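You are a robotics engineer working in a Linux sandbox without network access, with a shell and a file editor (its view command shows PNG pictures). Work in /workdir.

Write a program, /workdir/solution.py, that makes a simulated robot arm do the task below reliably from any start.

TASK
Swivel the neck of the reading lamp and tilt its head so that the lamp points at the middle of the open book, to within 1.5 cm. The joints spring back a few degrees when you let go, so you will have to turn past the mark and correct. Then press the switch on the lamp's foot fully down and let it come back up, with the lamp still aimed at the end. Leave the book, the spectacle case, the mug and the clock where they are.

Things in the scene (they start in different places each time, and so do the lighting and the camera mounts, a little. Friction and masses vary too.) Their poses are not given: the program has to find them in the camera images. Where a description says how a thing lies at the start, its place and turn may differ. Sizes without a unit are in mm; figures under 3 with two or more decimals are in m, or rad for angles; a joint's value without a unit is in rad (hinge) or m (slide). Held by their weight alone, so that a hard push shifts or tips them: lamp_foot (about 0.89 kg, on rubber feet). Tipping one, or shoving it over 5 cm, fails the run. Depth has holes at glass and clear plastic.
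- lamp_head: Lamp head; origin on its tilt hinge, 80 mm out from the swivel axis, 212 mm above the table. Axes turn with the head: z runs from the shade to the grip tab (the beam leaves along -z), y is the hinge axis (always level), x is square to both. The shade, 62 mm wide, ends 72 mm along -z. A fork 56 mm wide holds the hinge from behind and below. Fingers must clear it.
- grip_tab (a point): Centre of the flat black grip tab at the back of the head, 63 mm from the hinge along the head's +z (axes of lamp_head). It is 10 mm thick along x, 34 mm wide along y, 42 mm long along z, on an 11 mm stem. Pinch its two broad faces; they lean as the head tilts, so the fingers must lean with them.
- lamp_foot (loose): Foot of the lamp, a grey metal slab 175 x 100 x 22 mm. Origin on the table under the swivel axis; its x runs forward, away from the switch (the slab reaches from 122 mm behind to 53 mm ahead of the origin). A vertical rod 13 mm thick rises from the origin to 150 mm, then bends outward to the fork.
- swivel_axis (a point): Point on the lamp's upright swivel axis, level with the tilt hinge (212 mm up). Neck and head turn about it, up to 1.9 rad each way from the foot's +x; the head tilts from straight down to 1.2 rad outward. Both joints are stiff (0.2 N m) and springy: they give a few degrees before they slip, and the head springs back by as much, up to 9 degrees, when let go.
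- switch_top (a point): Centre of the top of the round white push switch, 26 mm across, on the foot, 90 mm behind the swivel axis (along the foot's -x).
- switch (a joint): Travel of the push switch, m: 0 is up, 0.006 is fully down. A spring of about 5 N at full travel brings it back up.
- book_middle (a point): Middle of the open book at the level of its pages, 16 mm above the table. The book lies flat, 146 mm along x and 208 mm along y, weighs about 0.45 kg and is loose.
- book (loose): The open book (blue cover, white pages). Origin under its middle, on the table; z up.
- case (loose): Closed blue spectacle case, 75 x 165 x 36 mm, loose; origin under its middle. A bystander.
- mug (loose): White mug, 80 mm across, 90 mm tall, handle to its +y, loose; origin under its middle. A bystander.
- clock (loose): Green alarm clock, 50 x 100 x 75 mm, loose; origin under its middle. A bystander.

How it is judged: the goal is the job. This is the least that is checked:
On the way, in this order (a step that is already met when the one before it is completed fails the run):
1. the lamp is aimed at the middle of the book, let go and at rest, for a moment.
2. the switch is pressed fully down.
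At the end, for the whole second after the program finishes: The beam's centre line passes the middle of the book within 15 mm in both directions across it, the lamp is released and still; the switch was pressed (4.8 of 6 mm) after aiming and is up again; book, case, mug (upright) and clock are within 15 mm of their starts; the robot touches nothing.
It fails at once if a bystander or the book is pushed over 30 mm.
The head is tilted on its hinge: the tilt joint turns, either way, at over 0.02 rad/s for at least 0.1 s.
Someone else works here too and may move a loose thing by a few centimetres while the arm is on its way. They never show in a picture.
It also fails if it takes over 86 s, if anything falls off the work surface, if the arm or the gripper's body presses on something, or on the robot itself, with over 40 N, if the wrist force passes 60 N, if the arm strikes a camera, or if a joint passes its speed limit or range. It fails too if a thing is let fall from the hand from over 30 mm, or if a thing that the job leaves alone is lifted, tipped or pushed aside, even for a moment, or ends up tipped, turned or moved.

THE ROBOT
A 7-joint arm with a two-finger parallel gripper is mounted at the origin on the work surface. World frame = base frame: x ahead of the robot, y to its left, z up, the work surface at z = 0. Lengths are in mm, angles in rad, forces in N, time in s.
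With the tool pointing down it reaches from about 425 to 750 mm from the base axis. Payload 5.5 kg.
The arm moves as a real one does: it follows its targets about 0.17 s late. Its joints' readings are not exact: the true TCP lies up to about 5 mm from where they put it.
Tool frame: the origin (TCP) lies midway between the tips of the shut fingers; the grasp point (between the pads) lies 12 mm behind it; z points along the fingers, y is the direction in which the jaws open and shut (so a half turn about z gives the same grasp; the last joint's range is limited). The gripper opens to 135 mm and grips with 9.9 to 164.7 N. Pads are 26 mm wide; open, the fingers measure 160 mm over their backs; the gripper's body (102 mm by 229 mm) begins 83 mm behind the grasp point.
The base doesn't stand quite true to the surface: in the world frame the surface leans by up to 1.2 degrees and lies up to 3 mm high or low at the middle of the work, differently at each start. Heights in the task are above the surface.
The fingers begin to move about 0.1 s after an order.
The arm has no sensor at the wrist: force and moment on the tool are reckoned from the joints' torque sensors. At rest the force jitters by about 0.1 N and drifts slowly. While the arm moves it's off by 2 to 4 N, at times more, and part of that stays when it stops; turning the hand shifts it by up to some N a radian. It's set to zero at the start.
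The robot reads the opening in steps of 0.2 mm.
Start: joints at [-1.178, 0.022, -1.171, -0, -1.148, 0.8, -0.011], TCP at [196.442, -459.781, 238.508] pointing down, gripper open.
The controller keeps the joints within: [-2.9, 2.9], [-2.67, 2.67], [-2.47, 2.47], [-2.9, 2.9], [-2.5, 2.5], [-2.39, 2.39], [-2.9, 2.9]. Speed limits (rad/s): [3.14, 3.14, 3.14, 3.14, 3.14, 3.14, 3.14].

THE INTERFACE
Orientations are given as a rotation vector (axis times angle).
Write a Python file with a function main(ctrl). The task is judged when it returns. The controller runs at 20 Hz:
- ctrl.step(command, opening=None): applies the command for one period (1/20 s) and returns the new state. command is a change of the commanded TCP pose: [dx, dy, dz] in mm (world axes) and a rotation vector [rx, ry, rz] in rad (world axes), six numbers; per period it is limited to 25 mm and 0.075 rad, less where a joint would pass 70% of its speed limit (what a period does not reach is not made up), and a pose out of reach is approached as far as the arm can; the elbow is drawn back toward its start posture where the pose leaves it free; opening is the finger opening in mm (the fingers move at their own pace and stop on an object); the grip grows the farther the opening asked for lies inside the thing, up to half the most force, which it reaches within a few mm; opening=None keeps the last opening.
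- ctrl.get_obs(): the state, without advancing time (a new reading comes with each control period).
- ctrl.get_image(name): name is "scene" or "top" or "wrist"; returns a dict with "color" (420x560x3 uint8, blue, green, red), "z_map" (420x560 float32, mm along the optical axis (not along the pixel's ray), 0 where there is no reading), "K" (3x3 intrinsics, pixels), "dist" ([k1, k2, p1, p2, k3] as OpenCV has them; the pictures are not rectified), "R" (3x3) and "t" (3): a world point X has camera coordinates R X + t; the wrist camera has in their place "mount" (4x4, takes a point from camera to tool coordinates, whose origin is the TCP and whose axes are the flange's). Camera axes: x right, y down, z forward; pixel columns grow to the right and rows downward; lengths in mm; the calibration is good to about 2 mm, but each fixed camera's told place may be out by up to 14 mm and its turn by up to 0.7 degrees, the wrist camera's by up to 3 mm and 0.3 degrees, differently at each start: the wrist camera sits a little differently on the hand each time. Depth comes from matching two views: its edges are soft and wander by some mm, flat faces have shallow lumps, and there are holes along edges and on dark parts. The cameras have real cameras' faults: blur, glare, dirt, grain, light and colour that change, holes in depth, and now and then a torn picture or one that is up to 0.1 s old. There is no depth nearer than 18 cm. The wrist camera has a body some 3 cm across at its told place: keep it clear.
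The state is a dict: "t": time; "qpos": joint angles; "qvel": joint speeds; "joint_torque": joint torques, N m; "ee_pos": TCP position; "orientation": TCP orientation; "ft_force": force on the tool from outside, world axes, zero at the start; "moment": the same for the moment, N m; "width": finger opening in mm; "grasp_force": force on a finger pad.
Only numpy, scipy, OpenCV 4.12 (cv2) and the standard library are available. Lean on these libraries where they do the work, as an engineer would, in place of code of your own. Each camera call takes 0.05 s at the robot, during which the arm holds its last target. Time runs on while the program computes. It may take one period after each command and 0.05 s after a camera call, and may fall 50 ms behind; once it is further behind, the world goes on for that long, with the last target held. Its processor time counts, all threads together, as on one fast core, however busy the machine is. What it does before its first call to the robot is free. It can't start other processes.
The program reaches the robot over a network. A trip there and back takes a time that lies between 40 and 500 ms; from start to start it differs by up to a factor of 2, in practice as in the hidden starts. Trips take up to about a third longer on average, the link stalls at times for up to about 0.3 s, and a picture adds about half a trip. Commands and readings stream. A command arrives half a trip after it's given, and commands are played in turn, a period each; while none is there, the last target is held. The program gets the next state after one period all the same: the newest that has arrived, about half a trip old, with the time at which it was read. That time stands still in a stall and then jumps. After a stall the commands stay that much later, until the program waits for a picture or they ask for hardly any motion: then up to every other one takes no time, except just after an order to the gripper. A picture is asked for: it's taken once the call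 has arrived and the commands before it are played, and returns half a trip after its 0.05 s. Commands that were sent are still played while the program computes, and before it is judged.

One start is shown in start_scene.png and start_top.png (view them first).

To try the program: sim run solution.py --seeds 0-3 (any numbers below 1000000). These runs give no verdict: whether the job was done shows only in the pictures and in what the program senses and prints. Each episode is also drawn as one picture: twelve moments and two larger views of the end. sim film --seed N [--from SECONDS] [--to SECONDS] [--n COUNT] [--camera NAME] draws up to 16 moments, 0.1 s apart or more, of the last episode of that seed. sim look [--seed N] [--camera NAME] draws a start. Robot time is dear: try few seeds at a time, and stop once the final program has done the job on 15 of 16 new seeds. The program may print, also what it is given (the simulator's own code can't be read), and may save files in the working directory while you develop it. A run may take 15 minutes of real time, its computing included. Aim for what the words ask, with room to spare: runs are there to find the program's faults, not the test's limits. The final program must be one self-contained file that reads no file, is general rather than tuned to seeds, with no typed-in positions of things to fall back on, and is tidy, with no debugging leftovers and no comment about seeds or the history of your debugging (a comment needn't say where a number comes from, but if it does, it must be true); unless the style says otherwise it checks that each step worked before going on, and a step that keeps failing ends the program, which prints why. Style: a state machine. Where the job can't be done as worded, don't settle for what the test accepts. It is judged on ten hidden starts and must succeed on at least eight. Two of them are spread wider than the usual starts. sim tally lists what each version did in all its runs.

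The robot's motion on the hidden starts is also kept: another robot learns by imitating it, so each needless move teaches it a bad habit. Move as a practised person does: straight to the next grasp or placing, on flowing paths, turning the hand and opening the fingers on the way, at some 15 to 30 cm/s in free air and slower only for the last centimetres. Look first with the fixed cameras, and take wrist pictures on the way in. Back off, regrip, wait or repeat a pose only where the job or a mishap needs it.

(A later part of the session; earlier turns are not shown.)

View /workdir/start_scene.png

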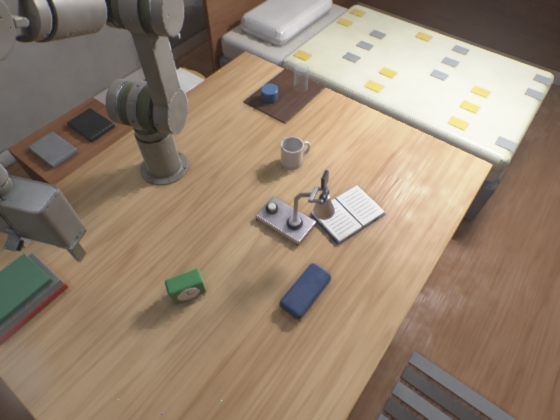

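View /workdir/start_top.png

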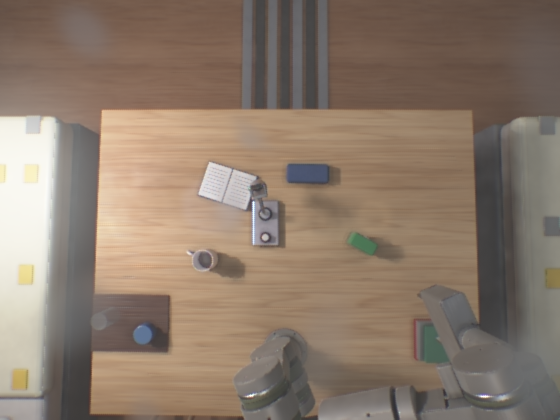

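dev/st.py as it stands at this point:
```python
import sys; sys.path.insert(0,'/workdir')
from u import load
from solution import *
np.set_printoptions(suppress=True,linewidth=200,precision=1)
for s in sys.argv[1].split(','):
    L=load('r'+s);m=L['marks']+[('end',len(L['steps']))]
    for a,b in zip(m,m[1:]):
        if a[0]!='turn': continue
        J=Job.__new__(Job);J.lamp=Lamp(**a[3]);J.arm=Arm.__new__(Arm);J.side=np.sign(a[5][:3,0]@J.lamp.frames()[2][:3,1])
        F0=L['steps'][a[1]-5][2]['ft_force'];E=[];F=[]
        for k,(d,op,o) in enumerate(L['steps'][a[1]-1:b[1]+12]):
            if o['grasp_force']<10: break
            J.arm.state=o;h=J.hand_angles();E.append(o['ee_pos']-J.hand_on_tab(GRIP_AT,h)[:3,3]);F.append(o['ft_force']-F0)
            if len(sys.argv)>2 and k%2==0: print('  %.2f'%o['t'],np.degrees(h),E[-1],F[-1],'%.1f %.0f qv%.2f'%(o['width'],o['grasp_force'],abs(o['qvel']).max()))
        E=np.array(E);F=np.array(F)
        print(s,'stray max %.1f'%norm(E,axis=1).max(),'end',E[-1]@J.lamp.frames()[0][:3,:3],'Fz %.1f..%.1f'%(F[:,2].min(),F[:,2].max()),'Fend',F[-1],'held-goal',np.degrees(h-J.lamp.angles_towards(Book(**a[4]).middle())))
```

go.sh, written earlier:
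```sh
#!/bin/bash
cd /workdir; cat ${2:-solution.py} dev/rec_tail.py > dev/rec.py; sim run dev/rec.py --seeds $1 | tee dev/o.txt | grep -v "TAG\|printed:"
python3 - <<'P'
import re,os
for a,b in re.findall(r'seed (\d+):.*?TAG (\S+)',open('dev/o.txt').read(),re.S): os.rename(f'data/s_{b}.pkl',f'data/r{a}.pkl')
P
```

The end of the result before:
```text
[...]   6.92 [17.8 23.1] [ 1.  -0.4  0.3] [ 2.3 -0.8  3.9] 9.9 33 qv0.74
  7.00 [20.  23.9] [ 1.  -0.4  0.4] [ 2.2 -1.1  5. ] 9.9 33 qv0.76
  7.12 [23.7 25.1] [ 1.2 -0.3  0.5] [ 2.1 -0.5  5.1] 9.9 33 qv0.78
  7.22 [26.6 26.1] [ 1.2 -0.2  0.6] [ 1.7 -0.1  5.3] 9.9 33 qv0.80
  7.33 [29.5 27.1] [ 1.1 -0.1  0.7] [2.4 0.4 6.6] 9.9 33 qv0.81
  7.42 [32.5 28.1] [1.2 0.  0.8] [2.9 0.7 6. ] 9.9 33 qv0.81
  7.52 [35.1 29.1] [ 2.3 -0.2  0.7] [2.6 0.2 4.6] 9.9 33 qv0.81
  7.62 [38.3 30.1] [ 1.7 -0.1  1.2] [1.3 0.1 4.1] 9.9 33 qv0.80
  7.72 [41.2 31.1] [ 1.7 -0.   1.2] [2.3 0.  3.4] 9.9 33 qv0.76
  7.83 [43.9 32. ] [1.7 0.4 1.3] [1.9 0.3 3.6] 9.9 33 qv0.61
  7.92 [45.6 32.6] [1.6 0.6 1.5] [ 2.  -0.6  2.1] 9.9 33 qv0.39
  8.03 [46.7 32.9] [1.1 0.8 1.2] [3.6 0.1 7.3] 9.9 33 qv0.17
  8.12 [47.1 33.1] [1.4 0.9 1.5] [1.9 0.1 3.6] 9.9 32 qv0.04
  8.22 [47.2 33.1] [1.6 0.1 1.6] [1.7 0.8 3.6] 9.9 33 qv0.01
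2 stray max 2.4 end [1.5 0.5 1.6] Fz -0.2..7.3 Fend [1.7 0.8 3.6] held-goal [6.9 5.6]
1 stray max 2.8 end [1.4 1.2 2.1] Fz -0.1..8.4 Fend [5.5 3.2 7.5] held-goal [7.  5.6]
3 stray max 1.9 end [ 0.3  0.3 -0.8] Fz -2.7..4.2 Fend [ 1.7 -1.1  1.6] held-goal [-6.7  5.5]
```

```bash
cd /workdir; dev/go.sh 5-11 | grep -v drawn; cd dev; export OMP_NUM_THREADS=1 OPENBLAS_NUM_THREADS=1; python3 st.py 5,6,7,8,9,10,11; python3 rp.py 3,5,6,7,8,9,10,11 check
```

View /workdir/pics/a.png

```text
seed 5: ran (17.47 s, 0.61 s of it while the program computed)
  peaks (forces smoothed over 0.04 s; joint_speed as a share of its limit): {'wrist_N': 25.36, 'joint_speed': 0.3}
    turn 1: sprang back [7.  5.9] deg, beam off by [ 2.5 -3. ] mm
    pressed at -8.5 [-0.6 -0.2  5.9]
    scene miss [ 1.  -4.3]
    look@0.0 approach@0.6 sight@3.4 grip@4.5 turn@6.1 release@9.0 check@9.6 travel@10.1 press@12.2 withdraw@14.4 verify@15.1
    qmax [1.18 0.4  1.84 0.56 1.28 0.93 2.12]
seed 6: ran (16.91 s, 0.47 s of it while the program computed)
  peaks (forces smoothed over 0.04 s; joint_speed as a share of its limit): {'wrist_N': 30.3, 'joint_speed': 0.3}
    turn 1: sprang back [6.2 6.2] deg, beam off by [-1.   0.1] mm
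    pressed at -6.5 [-1.   1.   4.8]
    scene miss [3.3 0.5]
    look@0.0 approach@0.3 sight@3.3 grip@4.3 turn@6.0 release@9.0 check@9.5 travel@9.9 press@12.0 withdraw@14.0 verify@14.6
    qmax [1.18 0.21 1.78 0.57 1.24 0.89 1.77]
seed 7: ran (16.21 s, 0.55 s of it while the program computed)
  peaks (forces smoothed over 0.04 s; joint_speed as a share of its limit): {'wrist_N': 37.63, 'joint_speed': 0.28}
    turn 1: sprang back [6.4 7.4] deg, beam off by [7.3 5.5] mm
    pressed at -6.75 [0.5 0.  4.4]
    scene miss [21.1  7.5]
    look@0.0 approach@0.3 sight@3.4 grip@4.3 turn@5.8 release@8.4 check@9.0 travel@9.3 press@11.4 withdraw@13.3 verify@13.9
    qmax [1.18 0.28 1.73 0.68 1.27 0.96 1.09]
seed 8: ran (16.69 s, 0.55 s of it while the program computed)
  peaks (forces smoothed over 0.04 s; joint_speed as a share of its limit): {'wrist_N': 23.54, 'joint_speed': 0.3}
    turn 1: sprang back [6.5 6.9] deg, beam off by [5.  2.5] mm
    pressed at -6.75 [0.2 0.4 5.5]
    scene miss [15.8  4.1]
    look@0.0 approach@0.3 sight@3.4 grip@4.3 turn@5.9 release@9.0 check@9.5 travel@9.9 press@12.1 withdraw@14.0 verify@14.6
    qmax [1.18 0.31 1.85 0.7  1.25 0.98 1.83]
seed 9: ran (17.08 s, 0.48 s of it while the program computed)
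  peaks (forces smoothed over 0.04 s; joint_speed as a share of its limit): {'wrist_N': 23.82, 'joint_speed': 0.31}
    turn 1: sprang back [6.3 6.9] deg, beam off by [5.6 1.8] mm
    pressed at -5.75 [-1.3  0.4  3.7]
    scene miss [-24.8 -38.9]
    look@0.0 approach@0.6 sight@3.7 grip@4.7 turn@6.3 release@9.3 check@9.8 travel@10.3 press@12.5 withdraw@14.2 verify@14.8
    qmax [1.18 0.26 1.71 0.76 1.26 0.8  1.74]
seed 10: ran (17.22 s, 0.46 s of it while the program computed)
  peaks (forces smoothed over 0.04 s; joint_speed as a share of its limit): {'wrist_N': 23.13, 'joint_speed': 0.33}
    turn 1: sprang back [7.3 6.4] deg, beam off by [4.1 0. ] mm
    pressed at -6.0 [0.1 0.1 4.3]
    scene miss [8.6 0.4]
    look@0.0 approach@0.3 sight@3.1 grip@4.1 turn@6.1 release@8.9 check@9.6 travel@10.2 press@12.4 withdraw@14.4 verify@15.0
    qmax [1.18 0.58 1.81 0.74 1.23 1.5  1.43]
seed 11: ran (15.76 s, 0.57 s of it while the program computed)
  peaks (forces smoothed over 0.04 s; joint_speed as a share of its limit): {'wrist_N': 26.12, 'joint_speed': 0.29}
    turn 1: sprang back [6.5 7.1] deg, beam off by [7.6 1.7] mm
    pressed at -3.25 [-0.4  0.9  2.8]
    scene miss [15.3 -1.7]
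    look@0.0 approach@0.3 sight@3.3 grip@4.4 turn@6.0 release@8.5 check@9.0 travel@9.4 press@11.6 withdraw@12.7 verify@13.3
    qmax [1.18 0.25 1.8  0.61 1.24 0.91 1.57]
7 run
5 stray max 2.6 end [1.8 0.4 1.7] Fz 0.4..9.7 Fend [-0.8 -0.2  2.6] held-goal [7.1 5.5]
6 stray max 3.3 end [-0.7 -2.4 -0.8] Fz -4.2..3.1 Fend [3.8 2.4 1.3] held-goal [-6.9  5.7]
7 stray max 2.1 end [-0.9  0.9  1. ] Fz -2.2..7.1 Fend [ 2.9 -3.5 -0.2] held-goal [-6.7  5.7]
8 stray max 2.1 end [ 0.7 -0.4 -0.7] Fz -1.2..5.1 Fend [ 3.9 -3.4  1. ] held-goal [-6.9  5.6]
9 stray max 2.0 end [-1.4 -0.7 -0.2] Fz -1.9..6.2 Fend [ 6.5 -0.9  1. ] held-goal [-6.9  5.5]
10 stray max 2.7 end [-0.  -0.5 -2.1] Fz -4.3..8.8 Fend [ 0.6 -6.1  2.6] held-goal [-6.9  5.3]
11 stray max 1.9 end [-0.6 -1.3  0.2] Fz -4.4..4.5 Fend [ 2.  -0.1 -0.4] held-goal [-6.9  5.6]
3 look top foot [519.7  28.8   3.1] z 0.4 -0.0 [  1.3  -8.7   7.9 160.3] rel [ 128.8 -162.4] miss [  44.  -141.1] cl 1.56 6.91 t0.21 
3 sight sce foot [517.5  38.8  -8.6] z -0.1 -0.1 [  2.6  -7.4   9.5 160.6] rel [ 131.7 -163.4] miss [  38.4 -145.2] cl 1.86 8.89 t0.18 
3 sight wri foot [518.1  46.4  -1.7] z 0.2 0.0 [  1.1  -7.5   9.6 160.6] rel [ 131.7 -163.4] miss [  37.9 -145. ] cl 2.00 7.30 t0.15 (array([-0.7,  0.2,  2.4]), np.float32(3.99))
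3 check wri foot [516.9  43.4  -3.7] z 0.3 -0.1 [  0.7 -51.2  32.5 158.8] rel [ 129.1 -162.3] miss [ 2.1 -1.2] cl 2.14 4.59 t0.14 
3 verif sce foot [517.8  39.   -8.8] z 0.0 -0.1 [  1.9 -51.5  31.4 160.5] rel [ 131.5 -163.5] miss [8.5 0.9] cl 1.96 8.61 t0.15 
3 verif top foot [518.1  28.4   2.7] z -0.1 -0.0 [  7.4 -51.1  31.6 160.6] rel [ 129.2 -161.6] miss [ 5.3 -1.1] cl 1.80 6.23 t0.14 
5 look top foot [498.7 126.7  -2.7] z -0.2 -0.0 [ -6.4 -18.9   9.5  22. ] rel [139.6 125.7] miss [-20.9 164.1] cl 1.55 8.41 t0.18 
5 sight sce foot [494.1 120.5  -3. ] z 0.0 -0.0 [ -6.  -15.9   8.9  22.7] rel [138.5 129.6] miss [-13.  162.7] cl 1.71 7.85 t0.15 
5 sight wri foot [497.4 130.9   2. ] z -0.0 -0.0 [ -6.3 -17.5   9.4  22.7] rel [138.5 129.6] miss [-19.2 165.3] cl 1.86 4.72 t0.13 (array([-2.4, -0.5, -0.9]), np.float32(2.86))
5 check wri foot [498.4 131.9   3.5] z 0.0 -0.1 [-6.2 43.3 28.9 21.9] rel [141.3 128.8] miss [ 2.6 -3. ] cl 2.27 3.32 t0.18 
5 verif sce foot [494.3 121.5  -2.3] z 0.0 -0.0 [-5.5 44.1 28.7 23. ] rel [138.4 128.1] miss [ 1.2 -4.2] cl 1.79 7.86 t0.15 
5 verif top foot [498.1 126.2  -2.2] z -0.1 -0.0 [-6.2 42.9 29.1 21.8] rel [139.6 126. ] miss [-0.8 -2.8] cl 1.49 7.73 t0.12 
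6 look top foot [531.8  -0.3   5.5] z 0.1 -0.0 [ -3.5  10.6  11.1 154.9] rel [  93.7 -153.2] miss [ -53.4 -167.8] cl 1.52 7.27 t0.18 
6 sight sce foot [538.9   6.7   8.4] z -0.2 -0.1 [ -3.4   9.2  12.2 155.3] rel [  95.4 -154.5] miss [ -51.8 -167.8] cl 2.00 8.83 t0.22 
6 sight wri foot [535.1  12.8   2.1] z 0.3 0.0 [ -4.1   8.8  12.3 155.3] rel [  95.4 -154.5] miss [ -51.1 -167.3] cl 1.95 7.97 t0.10 (array([-0.5, -0.7,  3.7]), np.float32(3.46))
6 check wri foot [534.6  11.    0.6] z 0.8 -0.1 [ -4.7 -59.1  26.8 154.7] rel [  91.9 -153. ] miss [-1.   0.2] cl 2.02 6.54 t0.09 
6 verif sce foot [538.4   6.8   8.4] z -0.0 -0.1 [ -4.4 -58.4  26.7 155.2] rel [  95.8 -154.9] miss [3.2 0.4] cl 2.24 8.38 t0.09 
6 verif top foot [531.   -0.1   6. ] z -0.1 -0.0 [ -4.6 -58.7  27.1 155.5] rel [  93.7 -153.3] miss [-0.6  0.3] cl 1.50 6.00 t0.11 
7 look top foot [546.3 137.4  -0.6] z 0.2 -0.0 [ -7.8 -13.2  13.9 170.5] rel [  92.3 -196.5] miss [   6.  -170.2] cl 1.55 7.44 t0.23 
7 sight sce foot [541.7 143.1  12.1] z -0.4 -0.1 [ -8.5 -13.5  15.1 169.9] rel [  90.8 -197.5] miss [   1.5 -170.8] cl 2.02 9.46 t0.17 
7 sight wri foot [544.6 147.9   2.9] z 0.6 0.0 [ -8.1 -12.8  15.  169.9] rel [  90.8 -197.5] miss [  -0.4 -172.5] cl 1.93 7.38 t0.14 (array([-0.5,  0.9,  2.3]), np.float32(4.1))
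7 check wri foot [540.6 144.5   1.3] z 0.6 -0.1 [ -8.5 -65.6  33.3 169.6] rel [  95.1 -196.2] miss [7.4 5.5] cl 2.39 5.23 t0.14 
7 verif sce foot [538.3 143.7  12.1] z -0.3 -0.1 [-15.1 -66.5  30.5 169.9] rel [  94.3 -198.3] miss [21.   7.3] cl 2.22 8.72 t0.17 
7 verify top the lamp's outline is not found
8 look top foot [514.1  16.1   2.5] z 0.2 -0.0 [ 7.6 16.5  7.3  6.7] rel [ 137.9 -166.2] miss [ -19.9 -198.5] cl 1.49 6.97 t0.19 
8 sight sce foot [530.6  13.   -5. ] z -0.4 -0.1 [ 8.  17.7  9.1  6.8] rel [ 139.  -165.2] miss [ -28.7 -199.6] cl 1.96 9.25 t0.16 
8 sight wri foot [510.6  30.6   0.3] z 0.1 0.0 [ 7.7 17.6  9.3  6.8] rel [ 139.  -165.2] miss [ -29.1 -199.5] cl 2.04 6.70 t0.17 (array([0.2, 1.2, 2.5]), np.float32(2.8))
8 check wri foot [511.6  28.2  -1.7] z 0.2 -0.0 [  6.8 -50.4  33.4   6.8] rel [ 139.4 -164.4] miss [5.  2.5] cl 2.12 5.54 t0.14 
8 verif sce foot [531.9  13.8  -5. ] z -0.1 -0.1 [  8.1 -51.5  30.7   6.8] rel [ 137.6 -165.8] miss [16.2  4.4] cl 2.19 9.68 t0.14 
8 verif top foot [517.   14.4   1.6] z 0.1 -0.0 [ 18.6 -51.7  30.3   6.9] rel [ 134.8 -164.7] miss [15.7  3.8] cl 1.66 6.55 t0.13 
9 look top the lamp is not in the picture
9 look sce foot [556.   57.3   2.3] z 0.1 -0.0 [ 8.6 14.1 15.5  4. ] rel [ 156.3 -176.1] miss [ -24.8 -208.8] cl 1.89 10.01 t0.23 
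9 sight sce foot [556.3  56.8   2.3] z 0.1 -0.0 [ 8.4 14.3 15.4  4.1] rel [ 156.  -175.7] miss [ -25.6 -208.8] cl 1.87 10.58 t0.16 
9 sight wri foot [561.3  55.5  -2.7] z 0.9 0.0 [ 7.4 13.3 15.6  4.1] rel [ 156.  -175.7] miss [ -22.6 -206.8] cl 1.84 8.32 t0.14 (array([-0.7, -1.1,  2.6]), np.float32(3.57))
9 check wri foot [561.1  52.6  -4. ] z 1.0 -0.0 [  7.1 -49.   36.8   3.7] rel [ 155.  -175.8] miss [5.5 1.8] cl 2.19 4.93 t0.14 
9 verif sce foot [560.4  38.1   2.2] z 0.1 -0.0 [  7.4 -35.8  41.5   4.1] rel [ 151.8 -156.9] miss [-28.8 -38.4] cl 1.25 10.41 t0.18 
9 verif top foot [577.3  55.   -7.2] z -0.0 0.0 [  9.4 -49.2  35.7   4. ] rel [ 154.2 -178.3] miss [12.1  0.3] cl 1.71 8.77 t0.14 
10 look top foot [519.5  -0.6  -0.7] z 0.2 -0.0 [-11.  -10.9  -6.1  15.8] rel [ 112.8 -202.2] miss [  89.3 -177.2] cl 1.53 7.11 t0.19 
10 sight sce foot [528.9   6.3   8.7] z -0.2 -0.0 [-10.6 -10.    5.9  15.9] rel [ 114.4 -203.1] miss [  47.4 -180.1] cl 1.87 7.02 t0.15 
10 sight wri foot [522.3   2.3   1.2] z 1.0 0.0 [-10.3  -9.8   5.4  15.9] rel [ 114.4 -203.1] miss [  48.3 -180.7] cl 1.98 7.88 t0.17 (array([0.9, 2.2, 0.1]), np.float32(2.69))
10 check wri foot [519.9  -0.7  -0.8] z 0.9 -0.1 [-10.3 -60.3  36.8  15.8] rel [ 115.2 -202. ] miss [4.  0.1] cl 2.28 5.68 t0.14 
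10 verif sce foot [529.2   6.6   8.8] z -0.1 -0.0 [-11.3 -60.8  35.8  15.9] rel [ 114.3 -203.3] miss [9.8 0.5] cl 1.86 7.30 t0.15 
10 verif top foot [518.4  -0.6  -1.3] z -0.1 -0.0 [ -8.  -60.6  36.4  15.8] rel [ 114.1 -202.3] miss [ 6.1 -0. ] cl 1.89 6.12 t0.13 
11 look top foot [527.4  18.2  -5.2] z 0.3 -0.0 [10.3  1.3 10.1  6.9] rel [ 135.9 -135.2] miss [  17.5 -138.4] cl 1.55 7.03 t0.21 
11 sight sce foot [530.6   9.8  -6.9] z -0.0 -0.0 [10.8  2.8 10.3  7. ] rel [ 137.7 -136.2] miss [  15.  -142.8] cl 1.84 8.49 t0.15 
11 sight wri foot [540.8  26.8  -4.9] z 2.7 0.0 [ 9.3  1.6 10.2  7. ] rel [ 137.7 -136.2] miss [  17.9 -140. ] cl 1.94 7.30 t0.15 (array([ 1.8, -0.8,  1.5]), np.float32(4.64))
11 check wri foot [540.7  23.4  -6. ] z 2.1 -0.0 [  8.4 -45.2  28.3   8.2] rel [ 138.7 -137.4] miss [7.6 1.6] cl 2.15 5.48 t0.16 
11 verify scene the lamp's outline is not found
11 verif top foot [527.9  17.   -5.3] z -0.2 -0.0 [ 15.5 -44.9  25.8   9. ] rel [ 134.9 -136.5] miss [15.5 -1.6] cl 1.72 6.88 t0.13 
11 verif top foot [528.6  17.2  -5.2] z -0.2 -0.0 [ 15.5 -46.   24.9   9. ] rel [ 134.9 -136.5] miss [19.1  2.2] cl 1.65 6.80 t0.13
```

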